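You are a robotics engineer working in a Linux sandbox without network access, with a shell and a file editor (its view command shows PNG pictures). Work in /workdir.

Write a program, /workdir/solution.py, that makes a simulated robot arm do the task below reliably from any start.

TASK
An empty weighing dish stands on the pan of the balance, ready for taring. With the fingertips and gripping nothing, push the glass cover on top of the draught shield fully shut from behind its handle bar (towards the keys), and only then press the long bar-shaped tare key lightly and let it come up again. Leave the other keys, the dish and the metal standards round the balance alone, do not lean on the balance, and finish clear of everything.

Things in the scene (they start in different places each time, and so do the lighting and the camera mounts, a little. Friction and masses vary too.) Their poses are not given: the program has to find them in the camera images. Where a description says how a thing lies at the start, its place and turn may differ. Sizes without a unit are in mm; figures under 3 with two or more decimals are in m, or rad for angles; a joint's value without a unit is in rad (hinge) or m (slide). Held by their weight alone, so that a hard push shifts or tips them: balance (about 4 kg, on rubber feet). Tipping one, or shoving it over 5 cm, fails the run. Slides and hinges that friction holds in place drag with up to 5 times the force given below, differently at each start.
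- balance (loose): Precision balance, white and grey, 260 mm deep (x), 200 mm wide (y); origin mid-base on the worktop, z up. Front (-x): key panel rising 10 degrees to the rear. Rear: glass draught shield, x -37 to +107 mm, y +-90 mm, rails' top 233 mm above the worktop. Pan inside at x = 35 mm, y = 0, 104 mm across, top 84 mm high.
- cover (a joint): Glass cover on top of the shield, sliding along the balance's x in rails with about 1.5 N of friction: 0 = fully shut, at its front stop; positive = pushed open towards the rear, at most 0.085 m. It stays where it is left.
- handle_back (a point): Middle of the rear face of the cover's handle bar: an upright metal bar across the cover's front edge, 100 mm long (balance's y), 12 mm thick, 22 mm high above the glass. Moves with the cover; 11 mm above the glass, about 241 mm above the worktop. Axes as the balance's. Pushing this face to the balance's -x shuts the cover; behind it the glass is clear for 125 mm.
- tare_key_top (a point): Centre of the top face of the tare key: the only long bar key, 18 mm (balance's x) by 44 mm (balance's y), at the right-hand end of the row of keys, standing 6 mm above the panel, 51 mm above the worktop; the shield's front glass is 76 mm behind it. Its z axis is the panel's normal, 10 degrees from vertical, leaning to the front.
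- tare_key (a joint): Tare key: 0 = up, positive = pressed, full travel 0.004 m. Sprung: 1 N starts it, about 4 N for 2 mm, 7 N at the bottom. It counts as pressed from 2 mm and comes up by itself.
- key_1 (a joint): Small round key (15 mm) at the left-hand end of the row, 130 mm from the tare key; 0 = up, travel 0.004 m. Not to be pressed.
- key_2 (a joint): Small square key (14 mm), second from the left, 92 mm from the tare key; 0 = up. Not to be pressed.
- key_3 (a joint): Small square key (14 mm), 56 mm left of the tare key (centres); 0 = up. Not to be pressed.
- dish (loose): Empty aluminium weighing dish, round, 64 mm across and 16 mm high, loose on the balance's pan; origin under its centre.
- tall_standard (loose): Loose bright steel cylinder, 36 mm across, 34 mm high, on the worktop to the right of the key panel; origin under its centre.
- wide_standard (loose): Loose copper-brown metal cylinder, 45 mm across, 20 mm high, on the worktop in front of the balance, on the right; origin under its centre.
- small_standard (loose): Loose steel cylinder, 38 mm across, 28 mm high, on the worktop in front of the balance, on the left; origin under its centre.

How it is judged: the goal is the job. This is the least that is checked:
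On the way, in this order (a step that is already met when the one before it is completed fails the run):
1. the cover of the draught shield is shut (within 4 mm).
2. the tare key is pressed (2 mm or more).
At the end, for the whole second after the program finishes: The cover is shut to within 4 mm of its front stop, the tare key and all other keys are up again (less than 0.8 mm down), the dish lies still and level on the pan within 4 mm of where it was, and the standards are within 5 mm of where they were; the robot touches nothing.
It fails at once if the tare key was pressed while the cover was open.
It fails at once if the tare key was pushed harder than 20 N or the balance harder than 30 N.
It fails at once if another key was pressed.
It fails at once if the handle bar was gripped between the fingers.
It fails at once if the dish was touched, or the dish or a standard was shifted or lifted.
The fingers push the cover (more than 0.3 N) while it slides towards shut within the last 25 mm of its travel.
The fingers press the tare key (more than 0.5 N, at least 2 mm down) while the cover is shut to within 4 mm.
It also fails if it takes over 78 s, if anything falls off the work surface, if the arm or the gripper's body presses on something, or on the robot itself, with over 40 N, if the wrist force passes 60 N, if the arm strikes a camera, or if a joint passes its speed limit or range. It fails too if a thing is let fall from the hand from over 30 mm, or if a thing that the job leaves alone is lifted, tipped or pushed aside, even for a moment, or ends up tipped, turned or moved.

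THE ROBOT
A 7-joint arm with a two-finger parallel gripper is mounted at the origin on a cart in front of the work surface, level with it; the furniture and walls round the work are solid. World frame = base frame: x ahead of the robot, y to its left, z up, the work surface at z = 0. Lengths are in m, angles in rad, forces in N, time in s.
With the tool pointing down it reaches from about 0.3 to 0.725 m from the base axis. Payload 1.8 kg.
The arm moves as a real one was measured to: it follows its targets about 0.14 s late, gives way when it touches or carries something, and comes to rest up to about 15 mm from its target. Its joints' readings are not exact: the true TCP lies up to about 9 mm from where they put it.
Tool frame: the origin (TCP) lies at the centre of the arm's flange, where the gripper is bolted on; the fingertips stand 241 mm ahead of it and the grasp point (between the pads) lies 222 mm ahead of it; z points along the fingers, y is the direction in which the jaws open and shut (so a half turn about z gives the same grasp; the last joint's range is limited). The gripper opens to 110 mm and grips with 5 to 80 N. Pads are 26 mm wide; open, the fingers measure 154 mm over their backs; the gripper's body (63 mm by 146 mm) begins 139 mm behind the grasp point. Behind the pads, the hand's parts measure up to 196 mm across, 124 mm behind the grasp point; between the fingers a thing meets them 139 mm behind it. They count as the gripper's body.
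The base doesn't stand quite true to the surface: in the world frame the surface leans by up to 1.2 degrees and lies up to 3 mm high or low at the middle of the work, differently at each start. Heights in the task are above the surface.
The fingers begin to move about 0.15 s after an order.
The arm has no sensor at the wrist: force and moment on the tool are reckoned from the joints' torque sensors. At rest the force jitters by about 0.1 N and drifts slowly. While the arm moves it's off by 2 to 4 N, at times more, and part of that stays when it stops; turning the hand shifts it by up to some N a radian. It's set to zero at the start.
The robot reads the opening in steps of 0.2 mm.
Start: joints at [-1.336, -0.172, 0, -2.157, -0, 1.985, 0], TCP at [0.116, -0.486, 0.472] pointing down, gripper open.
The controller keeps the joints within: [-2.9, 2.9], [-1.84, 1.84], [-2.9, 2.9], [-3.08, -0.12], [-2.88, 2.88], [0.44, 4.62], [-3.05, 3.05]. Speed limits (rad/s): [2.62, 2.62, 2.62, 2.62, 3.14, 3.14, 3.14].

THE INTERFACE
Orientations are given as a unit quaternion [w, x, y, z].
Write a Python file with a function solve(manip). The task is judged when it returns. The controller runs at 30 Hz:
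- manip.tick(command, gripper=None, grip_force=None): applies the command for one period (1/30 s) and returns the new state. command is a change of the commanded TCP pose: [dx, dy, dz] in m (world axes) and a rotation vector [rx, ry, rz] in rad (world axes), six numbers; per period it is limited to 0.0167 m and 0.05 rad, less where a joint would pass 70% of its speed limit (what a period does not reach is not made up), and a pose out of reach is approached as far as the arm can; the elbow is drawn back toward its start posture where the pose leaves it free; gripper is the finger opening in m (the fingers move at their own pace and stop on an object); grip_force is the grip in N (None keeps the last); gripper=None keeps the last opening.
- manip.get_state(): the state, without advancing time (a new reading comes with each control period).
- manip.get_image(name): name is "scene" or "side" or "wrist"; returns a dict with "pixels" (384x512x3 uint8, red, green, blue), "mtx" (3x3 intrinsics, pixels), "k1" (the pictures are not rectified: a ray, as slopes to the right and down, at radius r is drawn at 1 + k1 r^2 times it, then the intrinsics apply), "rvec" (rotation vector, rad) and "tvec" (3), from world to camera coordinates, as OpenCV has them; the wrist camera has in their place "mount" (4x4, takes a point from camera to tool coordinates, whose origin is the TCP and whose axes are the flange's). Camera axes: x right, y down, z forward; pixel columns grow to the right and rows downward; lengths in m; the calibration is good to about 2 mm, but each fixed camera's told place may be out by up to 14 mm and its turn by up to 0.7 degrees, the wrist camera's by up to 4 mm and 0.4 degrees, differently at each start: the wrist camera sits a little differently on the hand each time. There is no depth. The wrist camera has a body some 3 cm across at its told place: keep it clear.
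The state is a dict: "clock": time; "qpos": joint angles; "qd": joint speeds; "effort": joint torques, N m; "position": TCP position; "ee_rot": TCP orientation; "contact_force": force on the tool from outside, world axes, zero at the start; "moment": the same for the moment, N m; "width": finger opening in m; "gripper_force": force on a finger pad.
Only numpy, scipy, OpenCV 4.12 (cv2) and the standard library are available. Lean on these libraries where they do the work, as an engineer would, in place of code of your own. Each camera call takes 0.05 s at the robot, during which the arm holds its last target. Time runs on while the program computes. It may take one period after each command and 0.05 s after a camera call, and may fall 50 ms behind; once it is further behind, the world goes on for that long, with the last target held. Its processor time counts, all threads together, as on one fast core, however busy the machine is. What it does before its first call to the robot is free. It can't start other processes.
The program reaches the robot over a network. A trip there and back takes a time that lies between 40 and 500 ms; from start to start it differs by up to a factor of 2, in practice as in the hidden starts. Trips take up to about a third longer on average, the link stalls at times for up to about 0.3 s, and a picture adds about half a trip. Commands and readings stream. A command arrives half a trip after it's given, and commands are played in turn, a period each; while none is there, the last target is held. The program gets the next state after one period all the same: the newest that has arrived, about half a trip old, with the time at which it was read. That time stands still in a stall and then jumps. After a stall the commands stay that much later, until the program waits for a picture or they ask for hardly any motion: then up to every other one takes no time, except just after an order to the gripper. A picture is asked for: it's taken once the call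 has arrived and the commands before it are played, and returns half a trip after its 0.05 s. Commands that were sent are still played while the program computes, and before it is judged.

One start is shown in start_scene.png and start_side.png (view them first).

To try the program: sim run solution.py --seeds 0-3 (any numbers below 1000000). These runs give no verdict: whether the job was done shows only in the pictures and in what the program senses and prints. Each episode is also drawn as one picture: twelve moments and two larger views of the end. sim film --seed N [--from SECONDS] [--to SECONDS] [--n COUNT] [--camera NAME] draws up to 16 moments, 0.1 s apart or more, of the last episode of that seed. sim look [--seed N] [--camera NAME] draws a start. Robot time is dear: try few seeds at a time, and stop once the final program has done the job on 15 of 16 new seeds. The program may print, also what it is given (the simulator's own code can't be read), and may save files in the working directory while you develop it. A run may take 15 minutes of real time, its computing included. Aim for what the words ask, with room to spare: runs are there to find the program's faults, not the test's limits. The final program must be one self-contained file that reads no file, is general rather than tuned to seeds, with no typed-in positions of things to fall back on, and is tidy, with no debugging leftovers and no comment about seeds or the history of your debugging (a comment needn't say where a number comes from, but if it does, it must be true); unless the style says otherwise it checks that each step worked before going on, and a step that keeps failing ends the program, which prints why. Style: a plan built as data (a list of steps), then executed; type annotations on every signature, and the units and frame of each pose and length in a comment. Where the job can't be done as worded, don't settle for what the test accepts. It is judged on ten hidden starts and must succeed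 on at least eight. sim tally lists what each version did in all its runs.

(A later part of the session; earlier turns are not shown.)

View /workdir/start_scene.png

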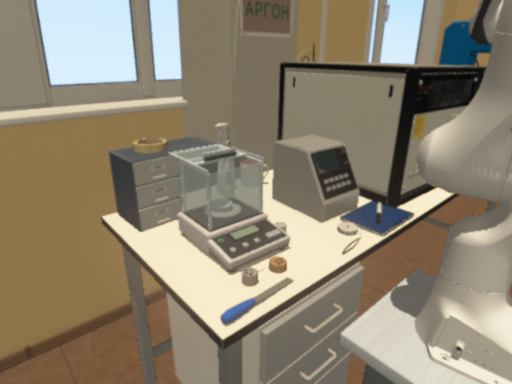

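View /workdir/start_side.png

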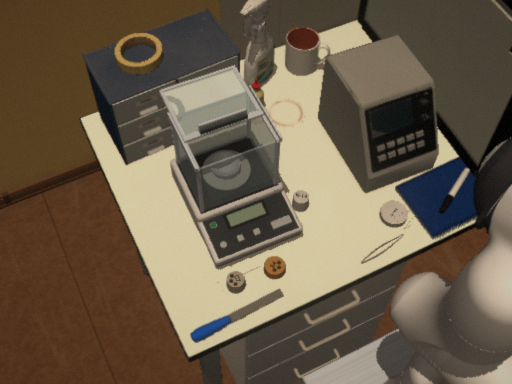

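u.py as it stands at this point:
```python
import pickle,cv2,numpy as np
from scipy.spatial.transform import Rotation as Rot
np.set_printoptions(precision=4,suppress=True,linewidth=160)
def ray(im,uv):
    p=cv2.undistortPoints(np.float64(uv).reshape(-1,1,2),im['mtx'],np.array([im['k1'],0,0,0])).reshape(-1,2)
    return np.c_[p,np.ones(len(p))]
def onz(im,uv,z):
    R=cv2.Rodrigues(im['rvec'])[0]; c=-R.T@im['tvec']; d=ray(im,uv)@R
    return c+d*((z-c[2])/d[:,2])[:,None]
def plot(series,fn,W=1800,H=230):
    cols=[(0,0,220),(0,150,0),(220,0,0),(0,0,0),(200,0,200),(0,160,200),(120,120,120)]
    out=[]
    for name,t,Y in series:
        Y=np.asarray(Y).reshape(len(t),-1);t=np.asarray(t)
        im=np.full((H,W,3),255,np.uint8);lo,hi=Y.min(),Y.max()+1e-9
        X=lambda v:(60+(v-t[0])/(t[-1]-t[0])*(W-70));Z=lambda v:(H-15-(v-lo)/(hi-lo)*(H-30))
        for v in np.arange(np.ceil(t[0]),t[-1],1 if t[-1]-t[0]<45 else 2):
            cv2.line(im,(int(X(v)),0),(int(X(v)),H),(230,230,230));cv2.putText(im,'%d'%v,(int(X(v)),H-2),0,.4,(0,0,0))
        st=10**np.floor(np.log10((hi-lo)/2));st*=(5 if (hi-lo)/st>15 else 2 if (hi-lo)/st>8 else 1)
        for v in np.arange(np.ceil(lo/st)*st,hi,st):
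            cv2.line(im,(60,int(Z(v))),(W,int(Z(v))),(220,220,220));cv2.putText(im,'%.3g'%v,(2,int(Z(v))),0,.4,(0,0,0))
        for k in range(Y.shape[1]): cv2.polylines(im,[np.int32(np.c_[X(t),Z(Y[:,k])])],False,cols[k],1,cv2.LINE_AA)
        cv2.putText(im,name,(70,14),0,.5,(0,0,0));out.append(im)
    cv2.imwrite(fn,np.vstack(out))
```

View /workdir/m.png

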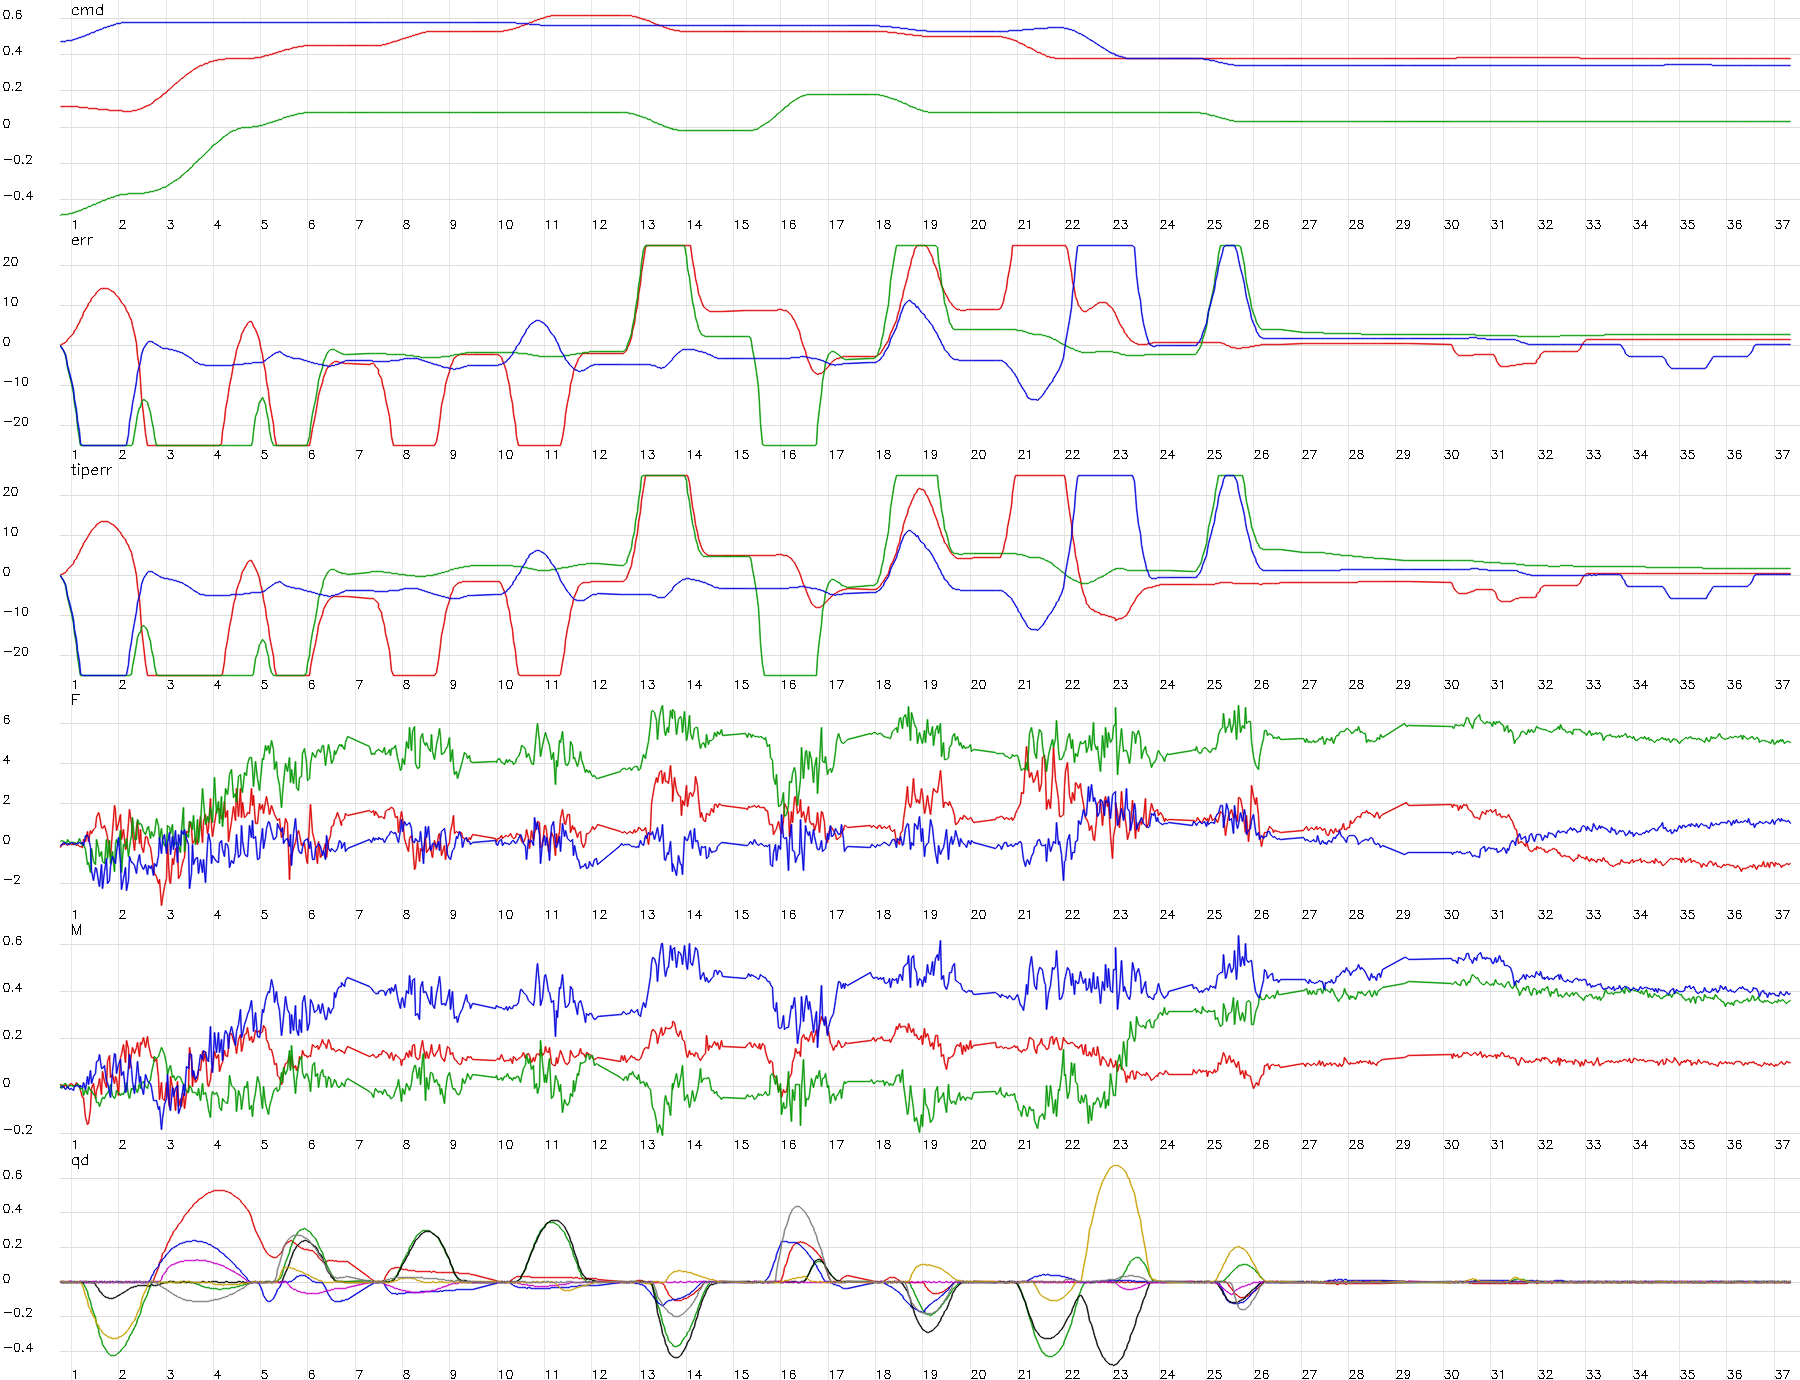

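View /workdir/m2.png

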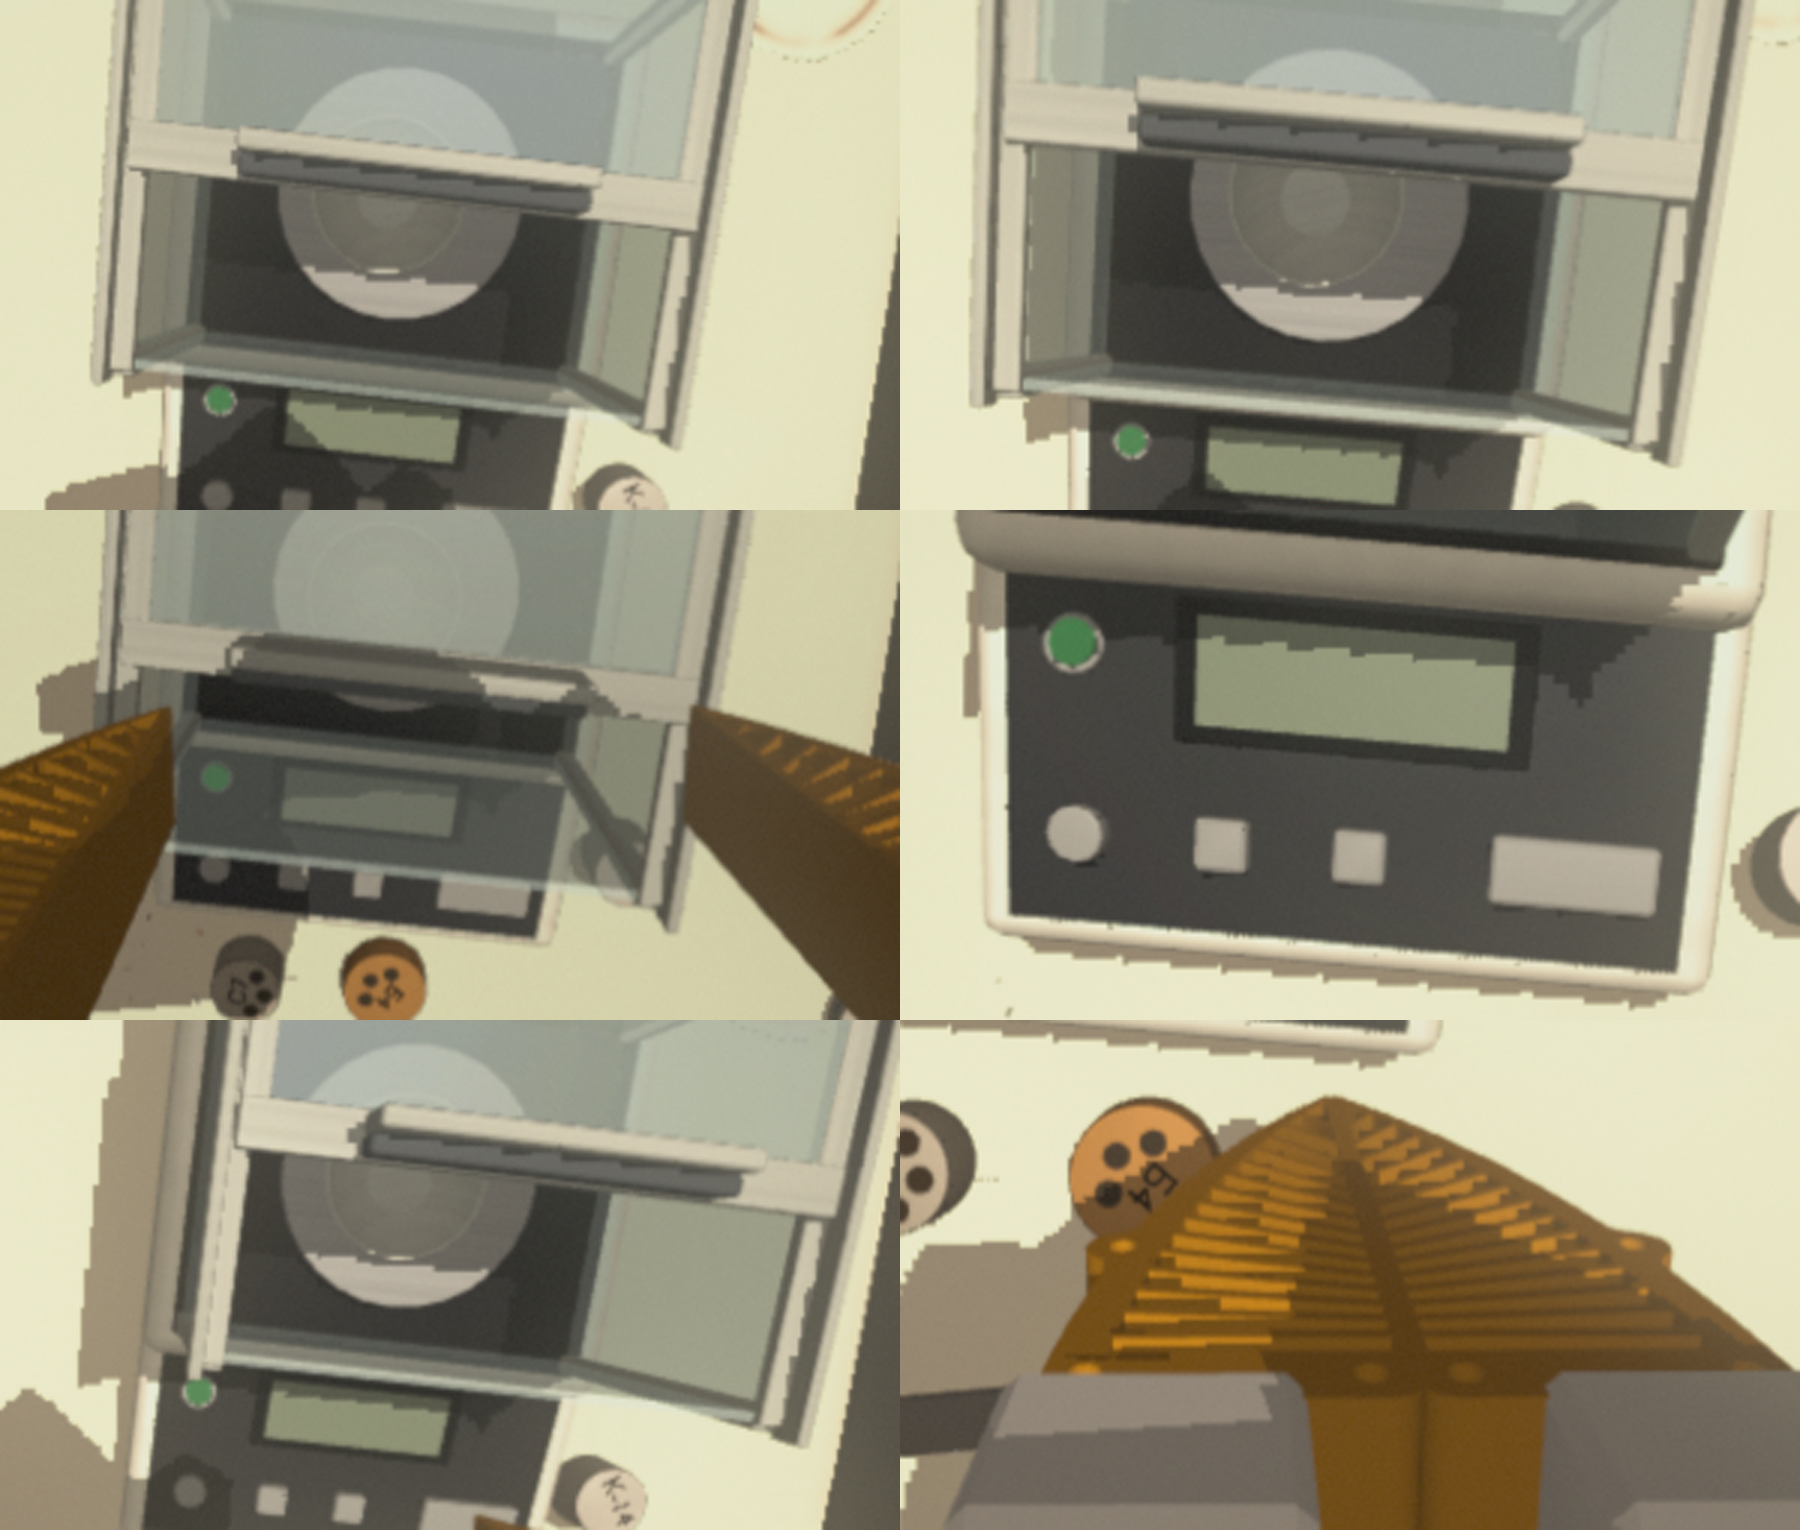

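```bash
cd /workdir; cat >> u.py <<'E'
def campose(im):
    if 'mount' in im:
        T=np.eye(4);T[:3,:3]=Rot.from_quat(im['s']['ee_rot'],scalar_first=True).as_matrix();T[:3,3]=im['s']['position'];return T@im['mount']
    T=np.eye(4);T[:3,:3]=cv2.Rodrigues(im['rvec'])[0];T[:3,3]=im['tvec'];return np.linalg.inv(T)
def proj(im,Tcb,P):
    q=P@Tcb[:3,:3].T+Tcb[:3,3];n=q[...,:2]/q[...,2:];n=n*(1+im['k1']*(n**2).sum(-1,keepdims=True))
    return n*im['mtx'][0,0]+im['mtx'][:2,2]
def tri(obs):
    A=np.zeros((3,3));b=np.zeros(3);L=[]
    for im,uv in obs:
        T=campose(im);d=T[:3,:3]@ray(im,[uv])[0];d/=np.linalg.norm(d);M=np.eye(3)-np.outer(d,d);A+=M;b+=M@T[:3,3];L.append((M,T[:3,3]))
    x=np.linalg.solve(A,b);return x,[round(np.linalg.norm(M@(x-c))*1e3,1) for M,c in L]
def rect(im,Tcb,z,x0,x1,y0,y1,s=5,slope=0,grid=True):
    xs=np.arange(x1*s,x0*s,-1)/s;ys=np.arange(y1*s,y0*s,-1)/s
    X,Y=np.meshgrid(xs,ys,indexing='ij');uv=proj(im,Tcb,np.stack([X,Y,z+slope*(X+113)],-1)/1e3).astype(np.float32)
    o=cv2.remap(im['pixels'][...,::-1].copy(),uv[...,0],uv[...,1],cv2.INTER_CUBIC)
    if grid:
      for x in range(x0,x1,10):
        for y in range(y0,y1,10): cv2.circle(o,(int((y1-y)*s),int((x1-x)*s)),1,(0,0,255),-1)
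        cv2.putText(o,str(x),(0,int((x1-x)*s)+4),0,.4,(255,0,0))
      for y in range(y0,y1,20): cv2.putText(o,str(y),(int((y1-y)*s)-8,10),0,.4,(255,0,0))
    return o
E
cat > a1.py <<'E'
from u import *
log,ims,fx=pickle.load(open('d/p1.pkl','rb'))
def cen(i,uv,r=14):
    g=cv2.cvtColor(ims[i]['pixels'],cv2.COLOR_RGB2GRAY).astype(float);u,v=uv
    m=(g>g[v,u]*.7).astype(np.uint8);n,l,st,c=cv2.connectedComponentsWithStats(m,connectivity=4);return c[l[v,u]]
K={'tare':{0:(302,145),6:(328,154),7:(278,151),8:(275,152),5:(307,191)},'k1':{0:(210,135),6:(181,138),7:(112,138),8:(108,138)},'k2':{0:(237,138),6:(224,143),7:(160,141),8:(157,142),4:(302,200)},'k3':{0:(262,141),6:(264,147),7:(206,145),8:(203,146),4:(328,203)}}
W={}
for k,v in K.items():
    W[k],e=tri([(ims[i],cen(i,uv)) for i,uv in v.items()]);print(k,W[k],e)
print([np.linalg.norm(W[k]-W['tare']) for k in W])
ey=W['k1']-W['tare'];yaw=np.arctan2(-ey[0],ey[1]);print(np.degrees(yaw))
T=np.eye(4);T[:3,:3]=Rot.from_euler('z',yaw).as_matrix();T[:3,3]=W['tare']-T[:3,:3]@[-.113,-.06,.051];print(T)
np.save('d/T1.npy',T)
f=lambda i:np.linalg.inv(campose(ims[i]))@T
cv2.imwrite('m.png',np.vstack([np.hstack([rect(ims[i],f(i),45,-150,-30,-110,110,4,np.tan(np.radians(10))) for i in (7,0)]),np.hstack([rect(ims[i],f(i),230,-60,90,-110,110,4) for i in (1,5)]),np.hstack([rect(ims[i],f(i),230,-60,90,-110,110,4) for i in (2,3)])]))
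E
python3 a1.py
```

View /workdir/m.png

```text
tare [0.4688 0.0389 0.0501] [np.float64(0.1), np.float64(0.2), np.float64(0.3), np.float64(0.6), np.float64(1.1)]
k1 [0.4814 0.1699 0.054 ] [np.float64(0.8), np.float64(0.2), np.float64(0.2), np.float64(0.4)]
k2 [0.4778 0.1324 0.0509] [np.float64(0.8), np.float64(0.2), np.float64(0.1), np.float64(0.4), np.float64(0.7)]
k3 [0.4742 0.0961 0.0506] [np.float64(0.8), np.float64(0.3), np.float64(0.2), np.float64(0.2), np.float64(1.0)]
[np.float64(0.0), np.float64(0.13168030827352284), np.float64(0.09397979336416831), np.float64(0.05747921870135976)]
-5.493646245289714
[[ 0.9954  0.0957  0.      0.587 ]
 [-0.0957  0.9954 -0.      0.0878]
 [-0.      0.      1.     -0.0009]
 [ 0.      0.      0.      1.    ]]
```

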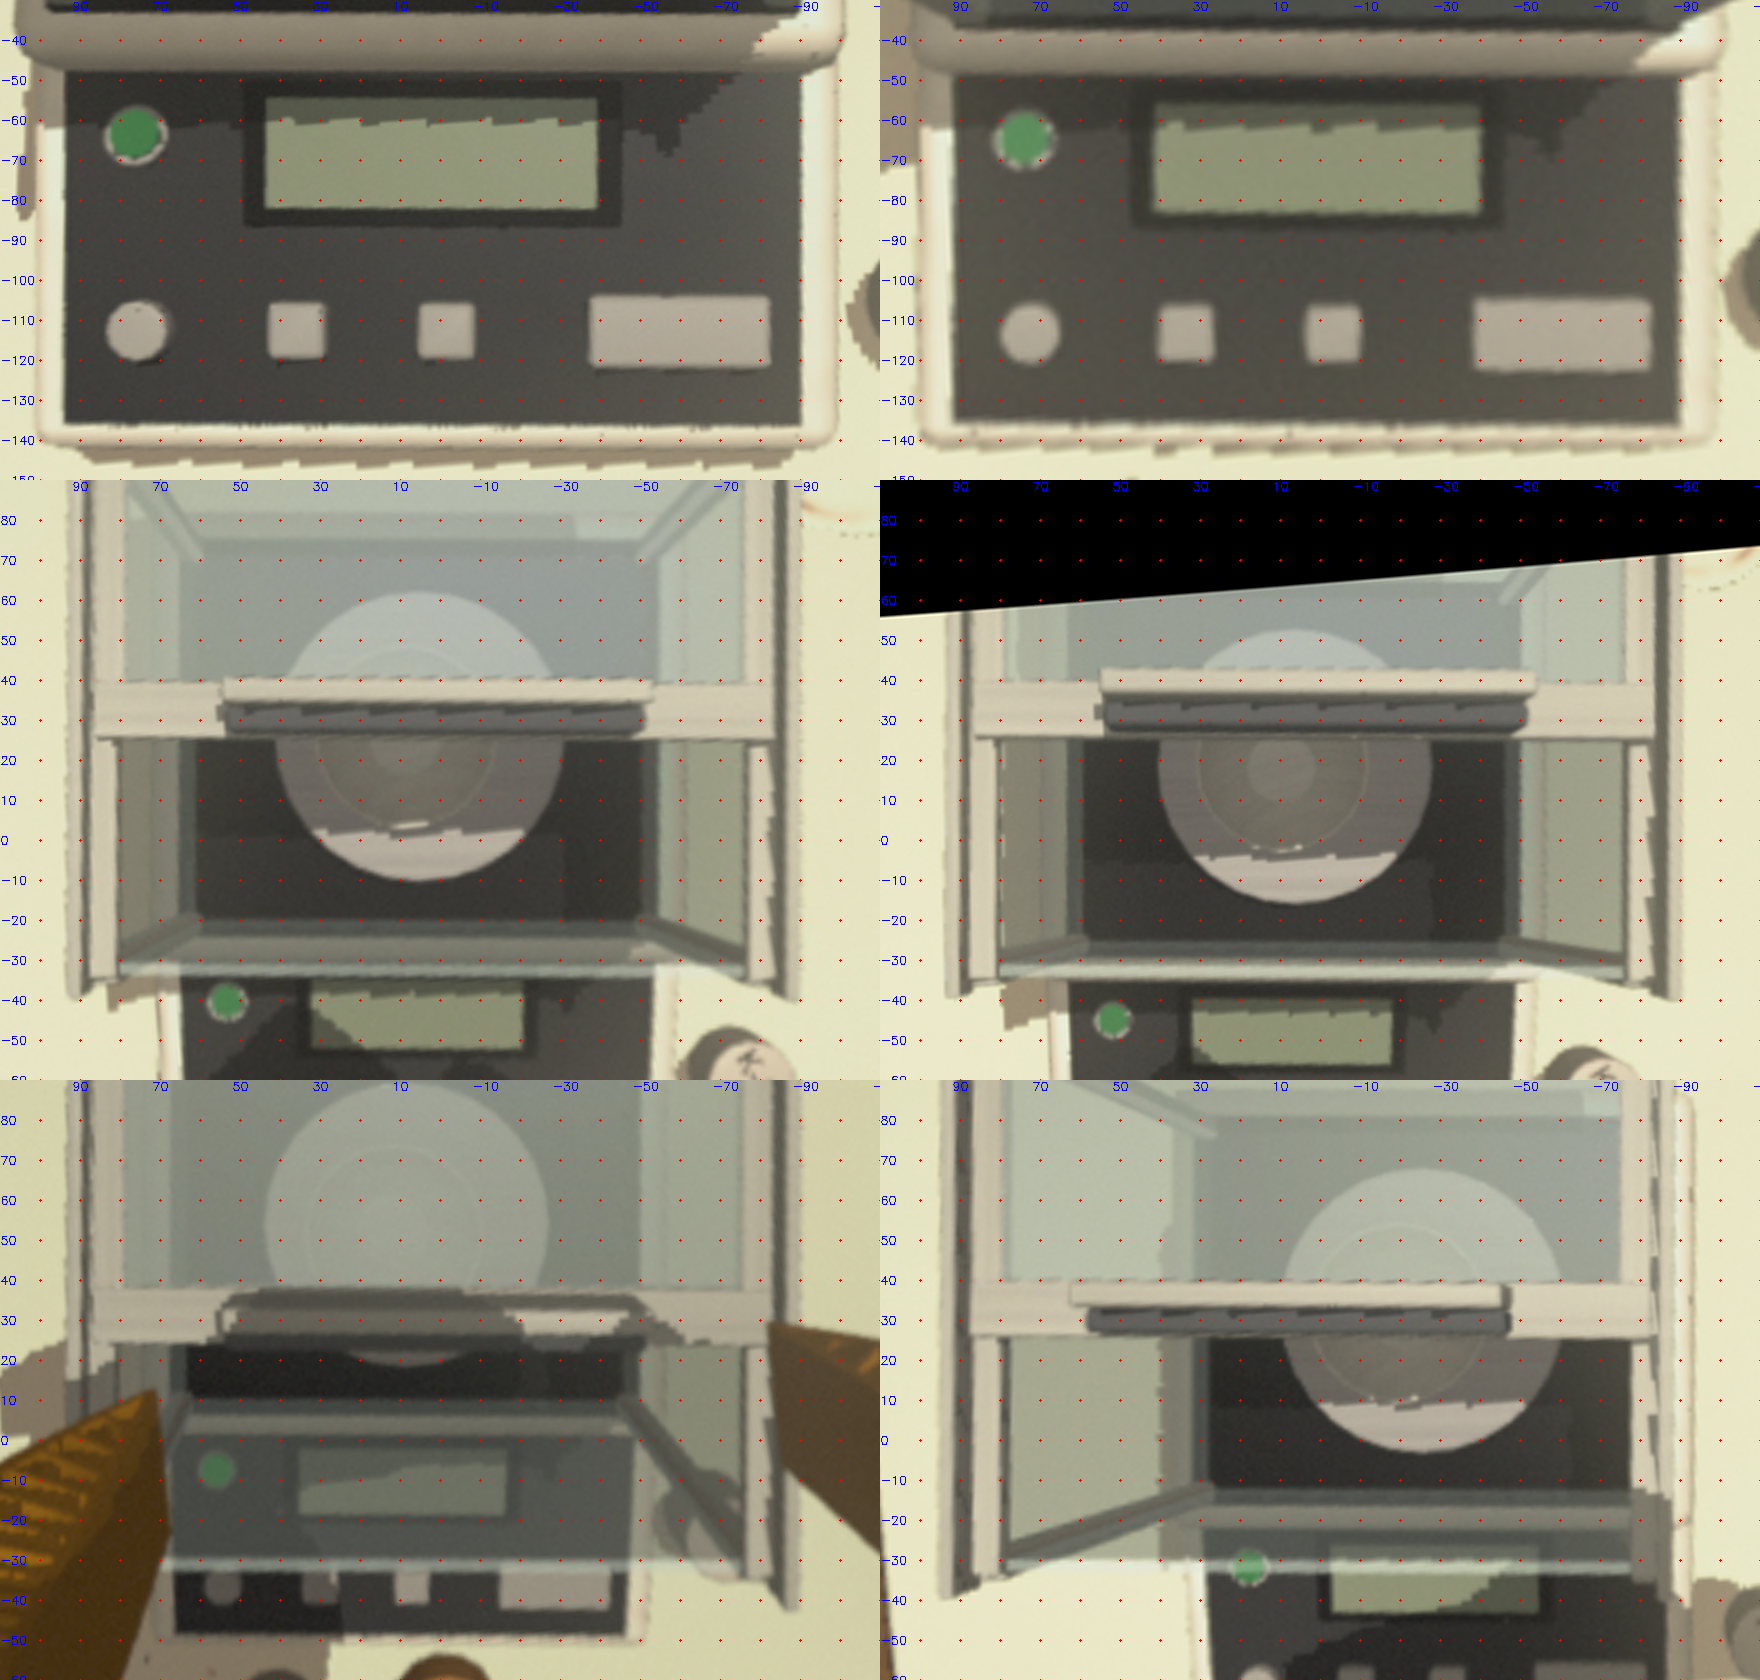

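```bash
cd /workdir; cat > a2.py <<'E'
from u import *
from scipy.optimize import least_squares
from scipy.ndimage import map_coordinates
import sys
log,ims,fx=pickle.load(open('d/p1.pkl','rb'))
T0=np.load('d/T1.npy')
par=dict(ty=-60,lu0=32,lu1=59,ly=41,lh=1,py=90,pu=-22,kb=0,ry=87,ro=90,ley=79,lez=227,gx=-35,gx2=-32,gz=226,rx=-38,cf=26,cr=39,cz=230,hr=38,hz=252,hf=32,hy=50,panx=35,panr=52)
c,s=np.cos(np.radians(10)),np.sin(np.radians(10))
def pp(u,y,h): return np.array([-113+u*c-(h-6)*s,y,51+u*s+(h-6)*c])
U=np.array([c,0,s]);Y=np.array([0,1.,0]);X=np.array([1.,0,0])
def model(p):
    L=[];N=[]
    def seg(n,a,b,br,k):
        a,b=np.array(a,float),np.array(b,float)
        for t in (np.arange(k)+.5)/k: L.append(np.r_[a+t*(b-a),(b-a)/np.linalg.norm(b-a),br]);N.append(n)
    def box(n,u0,u1,y0,y1,h,ku,ky):
        seg(n,pp(u0,y0+2,h),pp(u0,y1-2,h),U,ky);seg(n,pp(u1,y0+2,h),pp(u1,y1-2,h),-U,ky)
        seg(n,pp(u0+2,y0,h),pp(u1-2,y0,h),Y,ku);seg(n,pp(u0+2,y1,h),pp(u1-2,y1,h),-Y,ku)
    t=p['ty'];b=p['kb']
    box('key',-9-b,9+b,t-22-b,t+22+b,6,4,8)
    for d in (56,92): box('key',-7-b,7+b,t+d-7-b,t+d+7+b,6,3,3)
    for a in np.arange(10)*np.pi/5:
        r=np.cos(a)*U+np.sin(a)*Y;L.append(np.r_[pp(0,t+130,6)+(7.5+b)*r,-np.sin(a)*U+np.cos(a)*Y,-r]);N.append('key')
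    box('lcd',p['lu0'],p['lu1'],-p['ly'],p['ly'],p['lh'],5,12)
    seg('pf',pp(p['pu'],-85,0),pp(p['pu'],85,0),-U,20)
    for g in (1,-1):
        seg('ps',pp(-18,g*p['py'],0),pp(45,g*p['py'],0),g*Y,10)
        seg('rail',[-33,g*p['ry'],233],[60,g*p['ry'],233],g*Y,16)
        seg('railo',[-33,g*p['ro'],233],[60,g*p['ro'],233],g*Y,16)
        seg('ledge',[-28,g*p['ley'],p['lez']],[20,g*p['ley'],p['lez']],g*Y,8)
        seg('rend',[p['rx'],g*87.5,233],[p['rx'],g*89.5,233],-X,2)
        seg('cf',[p['cf'],g*58,p['cz']],[p['cf'],g*76,p['cz']],X,6)
        seg('cr',[p['cr'],g*58,p['cz']],[p['cr'],g*76,p['cz']],-X,6)
    seg('hr',[p['hr'],-45,p['hz']],[p['hr'],45,p['hz']],-X,12)
    seg('hf',[p['hf'],-45,p['hz']],[p['hf'],45,p['hz']],X,12)
    seg('g1',[p['gx'],-45,p['gz']],[p['gx'],45,p['gz']],X,14)
    seg('g2',[p['gx2'],-45,p['gz']],[p['gx2'],45,p['gz']],-X,14)
    for a in np.arange(30)*np.pi/15:
        r=np.cos(a)*X+np.sin(a)*Y;L.append(np.r_[[p['panx'],0,84]+p['panr']*r,-np.sin(a)*X+np.cos(a)*Y,-r]);N.append('pan')
    return np.array(L),np.array(N)
def mk(v):
    T=np.eye(4);T[:3,:3]=Rot.from_rotvec(v[3:]).as_matrix();T[:3,3]=v[:3];return T
def meas(im,T,L,R):
    g=im['pixels'].astype(float).mean(2)
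    a=proj(im,T,L[:,:3]/1e3);t=proj(im,T,(L[:,:3]+L[:,3:6])/1e3)-a;b=proj(im,T,(L[:,:3]+L[:,6:])/1e3)-a
    n=np.c_[-t[:,1],t[:,0]];n/=np.linalg.norm(n,axis=1)[:,None];n*=np.sign((n*b).sum(1))[:,None]
    o=np.arange(-R,R+.01,.1);q=a[:,None]+o[None,:,None]*n[:,None]
    f=lambda q:map_coordinates(g,[q[...,1],q[...,0]],order=3,mode='nearest')
    d=f(q+.6*n[:,None])-f(q-.6*n[:,None]);k=d.argmax(1)
    ok=(d.max(1)>6)&(k>0)&(k<len(o)-1)&(a[:,1]>3)&(a[:,1]<350)
    return a+o[k][:,None]*n,n,ok
V=[0,1,2,3,4,5,6,7];names=list(par);x0=np.r_[[par[k] for k in names],np.zeros(6+6*len(V))].astype(float);x=x0.copy();n=len(names)
Ts=lambda x,j:np.linalg.inv(campose(ims[V[j]])@mk(x[n+6+6*j:n+12+6*j]))@T0@mk(x[n:n+6])
for R in (5,3,2,1.5):
    L,N=model(dict(zip(names,x)));M=[meas(ims[i],Ts(x,j),L,R) for j,i in enumerate(V)]
    def res(x):
        L,_=model(dict(zip(names,x)))
        return np.concatenate([(((proj(ims[i],Ts(x,j),L[:,:3]/1e3)-M[j][0])*M[j][1]).sum(1)*M[j][2]) for j,i in enumerate(V)]+[(x-x0)[:n]*.05,x[n+6:]*np.tile([200]*3+[60]*3,len(V))])
    r=least_squares(res,x,loss='cauchy',f_scale=.5,x_scale='jac',max_nfev=25);x=r.x
print({k:round(float(v),1) for k,v in zip(names,x)});print(x[n:n+3]*1e3,np.degrees(x[n+3:n+6]));print(x[n+6:].reshape(-1,6)*np.r_[[1e3]*3,[57.3]*3])
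E=r.fun[:len(L)*len(V)].reshape(len(V),-1)
for k in dict.fromkeys(N): print(k.ljust(6),' '.join('%5.2f(%2d)'%(np.median(E[j][(N==k)&M[j][2]]) if ((N==k)&M[j][2]).any() else 0,((N==k)&M[j][2]).sum()) for j in range(len(V))))
out=[]
for j in (1,2,3,5):
    o=cv2.resize(ims[V[j]]['pixels'][...,::-1],None,fx=3,fy=3,interpolation=cv2.INTER_CUBIC)
    for a,k in zip(proj(ims[V[j]],Ts(x,j),L[:,:3]/1e3),M[j][2]): cv2.circle(o,tuple(np.int32(a*3+1.5)),1,(0,0,255) if k else (255,0,0),-1)
    out.append(o[:870,(100 if j==3 else 450):][:,:850])
cv2.imwrite('m.png',np.vstack([np.hstack(out[:2]),np.hstack(out[2:])]))
im=ims[7];cv2.imwrite('m2.png',np.hstack([cv2.resize(im['pixels'][190:270,a:a+80,::-1],None,fx=10,fy=10,interpolation=cv2.INTER_CUBIC) for a in (140,350)]))
for z in (.241,):
  for uv in ([197,206],[198,245],[370,206],[369,243]):
    d=im['mount'][:3,:3]@ray(im,[uv])[0];o=im['mount'][:3,3];print(uv,o+d*(z-o[2])/d[2])
E
python3 a2.py 2>&1 | grep -v Warn
```

View /workdir/m.png

View /workdir/m2.png

```text
{'ty': -60.1, 'lu0': 29.7, 'lu1': 56.9, 'ly': 40.1, 'lh': 3.7, 'py': 90.3, 'pu': -24.3, 'kb': -0.3, 'ry': 86.1, 'ro': 86.1, 'ley': 79.4, 'lez': 224.4, 'gx': -36.0, 'gx2': -32.9, 'gz': 222.1, 'rx': -40.7, 'cf': 23.9, 'cr': 36.8, 'cz': 231.5, 'hr': 35.8, 'hz': 251.9, 'hf': 30.8, 'hy': 50.0, 'panx': 33.8, 'panr': 51.7}
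[-0.1027  1.4422  4.5242] [-0.0327  0.296  -0.1513]
[[ 0.578   0.6839 -0.5078  0.0545 -0.1395 -0.0677]
 [ 0.5147  0.5572 -0.1427  0.0023 -0.0328 -0.0537]
 [ 0.5126  1.154  -0.3191  0.0696  0.0284 -0.0601]
 [ 0.1553  0.9225  0.1573 -0.0163 -0.0674 -0.0462]
 [ 0.1832 -0.4557  0.1371 -0.0524  0.1568  0.0113]
 [ 0.4402  0.1044  0.1064 -0.0396  0.0005 -0.0541]
 [-1.3777 -2.1867  0.7363 -0.2583  0.1918  0.0025]
 [-2.4681 -1.9929  0.3005 -0.2755  0.3154  0.017 ]]
key     0.00(58)  0.10(58)  0.01(43)  0.19(57)  0.10(53)  0.11(57) -0.10(58) -0.10(58)
lcd    -0.01(34) -0.09(33)  0.01(34)  0.08(33)  0.01(34)  0.01(34) -0.00(34) -0.00(34)
pf     -0.00(20) -0.10(20) -0.03(20) -0.12(14) -0.10(18) -0.19(20)  0.21(20)  0.20(20)
ps      0.00(20)  0.01(20) -0.00(18) -0.04(18)  0.20(19)  0.00(20) -0.10(20) -0.00(20)
rail    0.04(16) -0.01(32)  0.04(21) -0.00(30) -0.10(30) -0.00(31)  0.00( 0)  0.00( 0)
railo   0.04(16) -0.01(32)  0.04(21) -0.00(30) -0.10(30) -0.00(31)  0.00( 0)  0.00( 0)
ledge  -0.11(14) -0.10(16)  0.00(11)  0.15(16)  0.14(16) -0.00(16)  0.00( 0)  0.00( 0)
rend   -0.05( 4) -0.09( 4) -0.10( 2) -0.09( 3) -0.21( 3)  0.26( 4)  0.00( 0)  0.00( 0)
cf      0.00( 0) -0.09(12)  0.01(11)  0.20(12)  0.05(12) -0.00(12)  0.00( 0)  0.00( 0)
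cr      0.00( 0)  0.09(12) -0.01(12) -0.00(10) -0.10(11) -0.14(12)  0.00( 0)  0.00( 0)
hr      0.00( 0) -0.30(12)  0.21(12)  0.00(12) -0.10(12)  0.11(12)  0.00( 0)  0.00( 0)
hf      0.00( 0) -0.19(12)  0.40(11)  0.05(12)  0.00(12) -0.06(12)  0.00( 0)  0.00( 0)
g1     -0.01(14) -0.10(14)  0.07(14)  0.00(11) -0.19(10)  0.29(14)  0.00( 0)  0.00( 0)
g2      0.00(14) -0.16(14) -0.02(14) -0.01(14)  0.09(14)  0.00(14)  0.00( 0)  0.00( 0)
pan    -0.11(20) -0.01(26) -0.02(27)  0.05(26)  0.10(25) -0.01(24) -0.06( 8)  0.00( 0)
[197, 206] [ 0.0101 -0.0585  0.241 ]
[198, 245] [-0.0162 -0.0588  0.241 ]
[370, 206] [0.0099 0.0524 0.241 ]
[369, 243] [-0.0152  0.0534  0.241 ]
```

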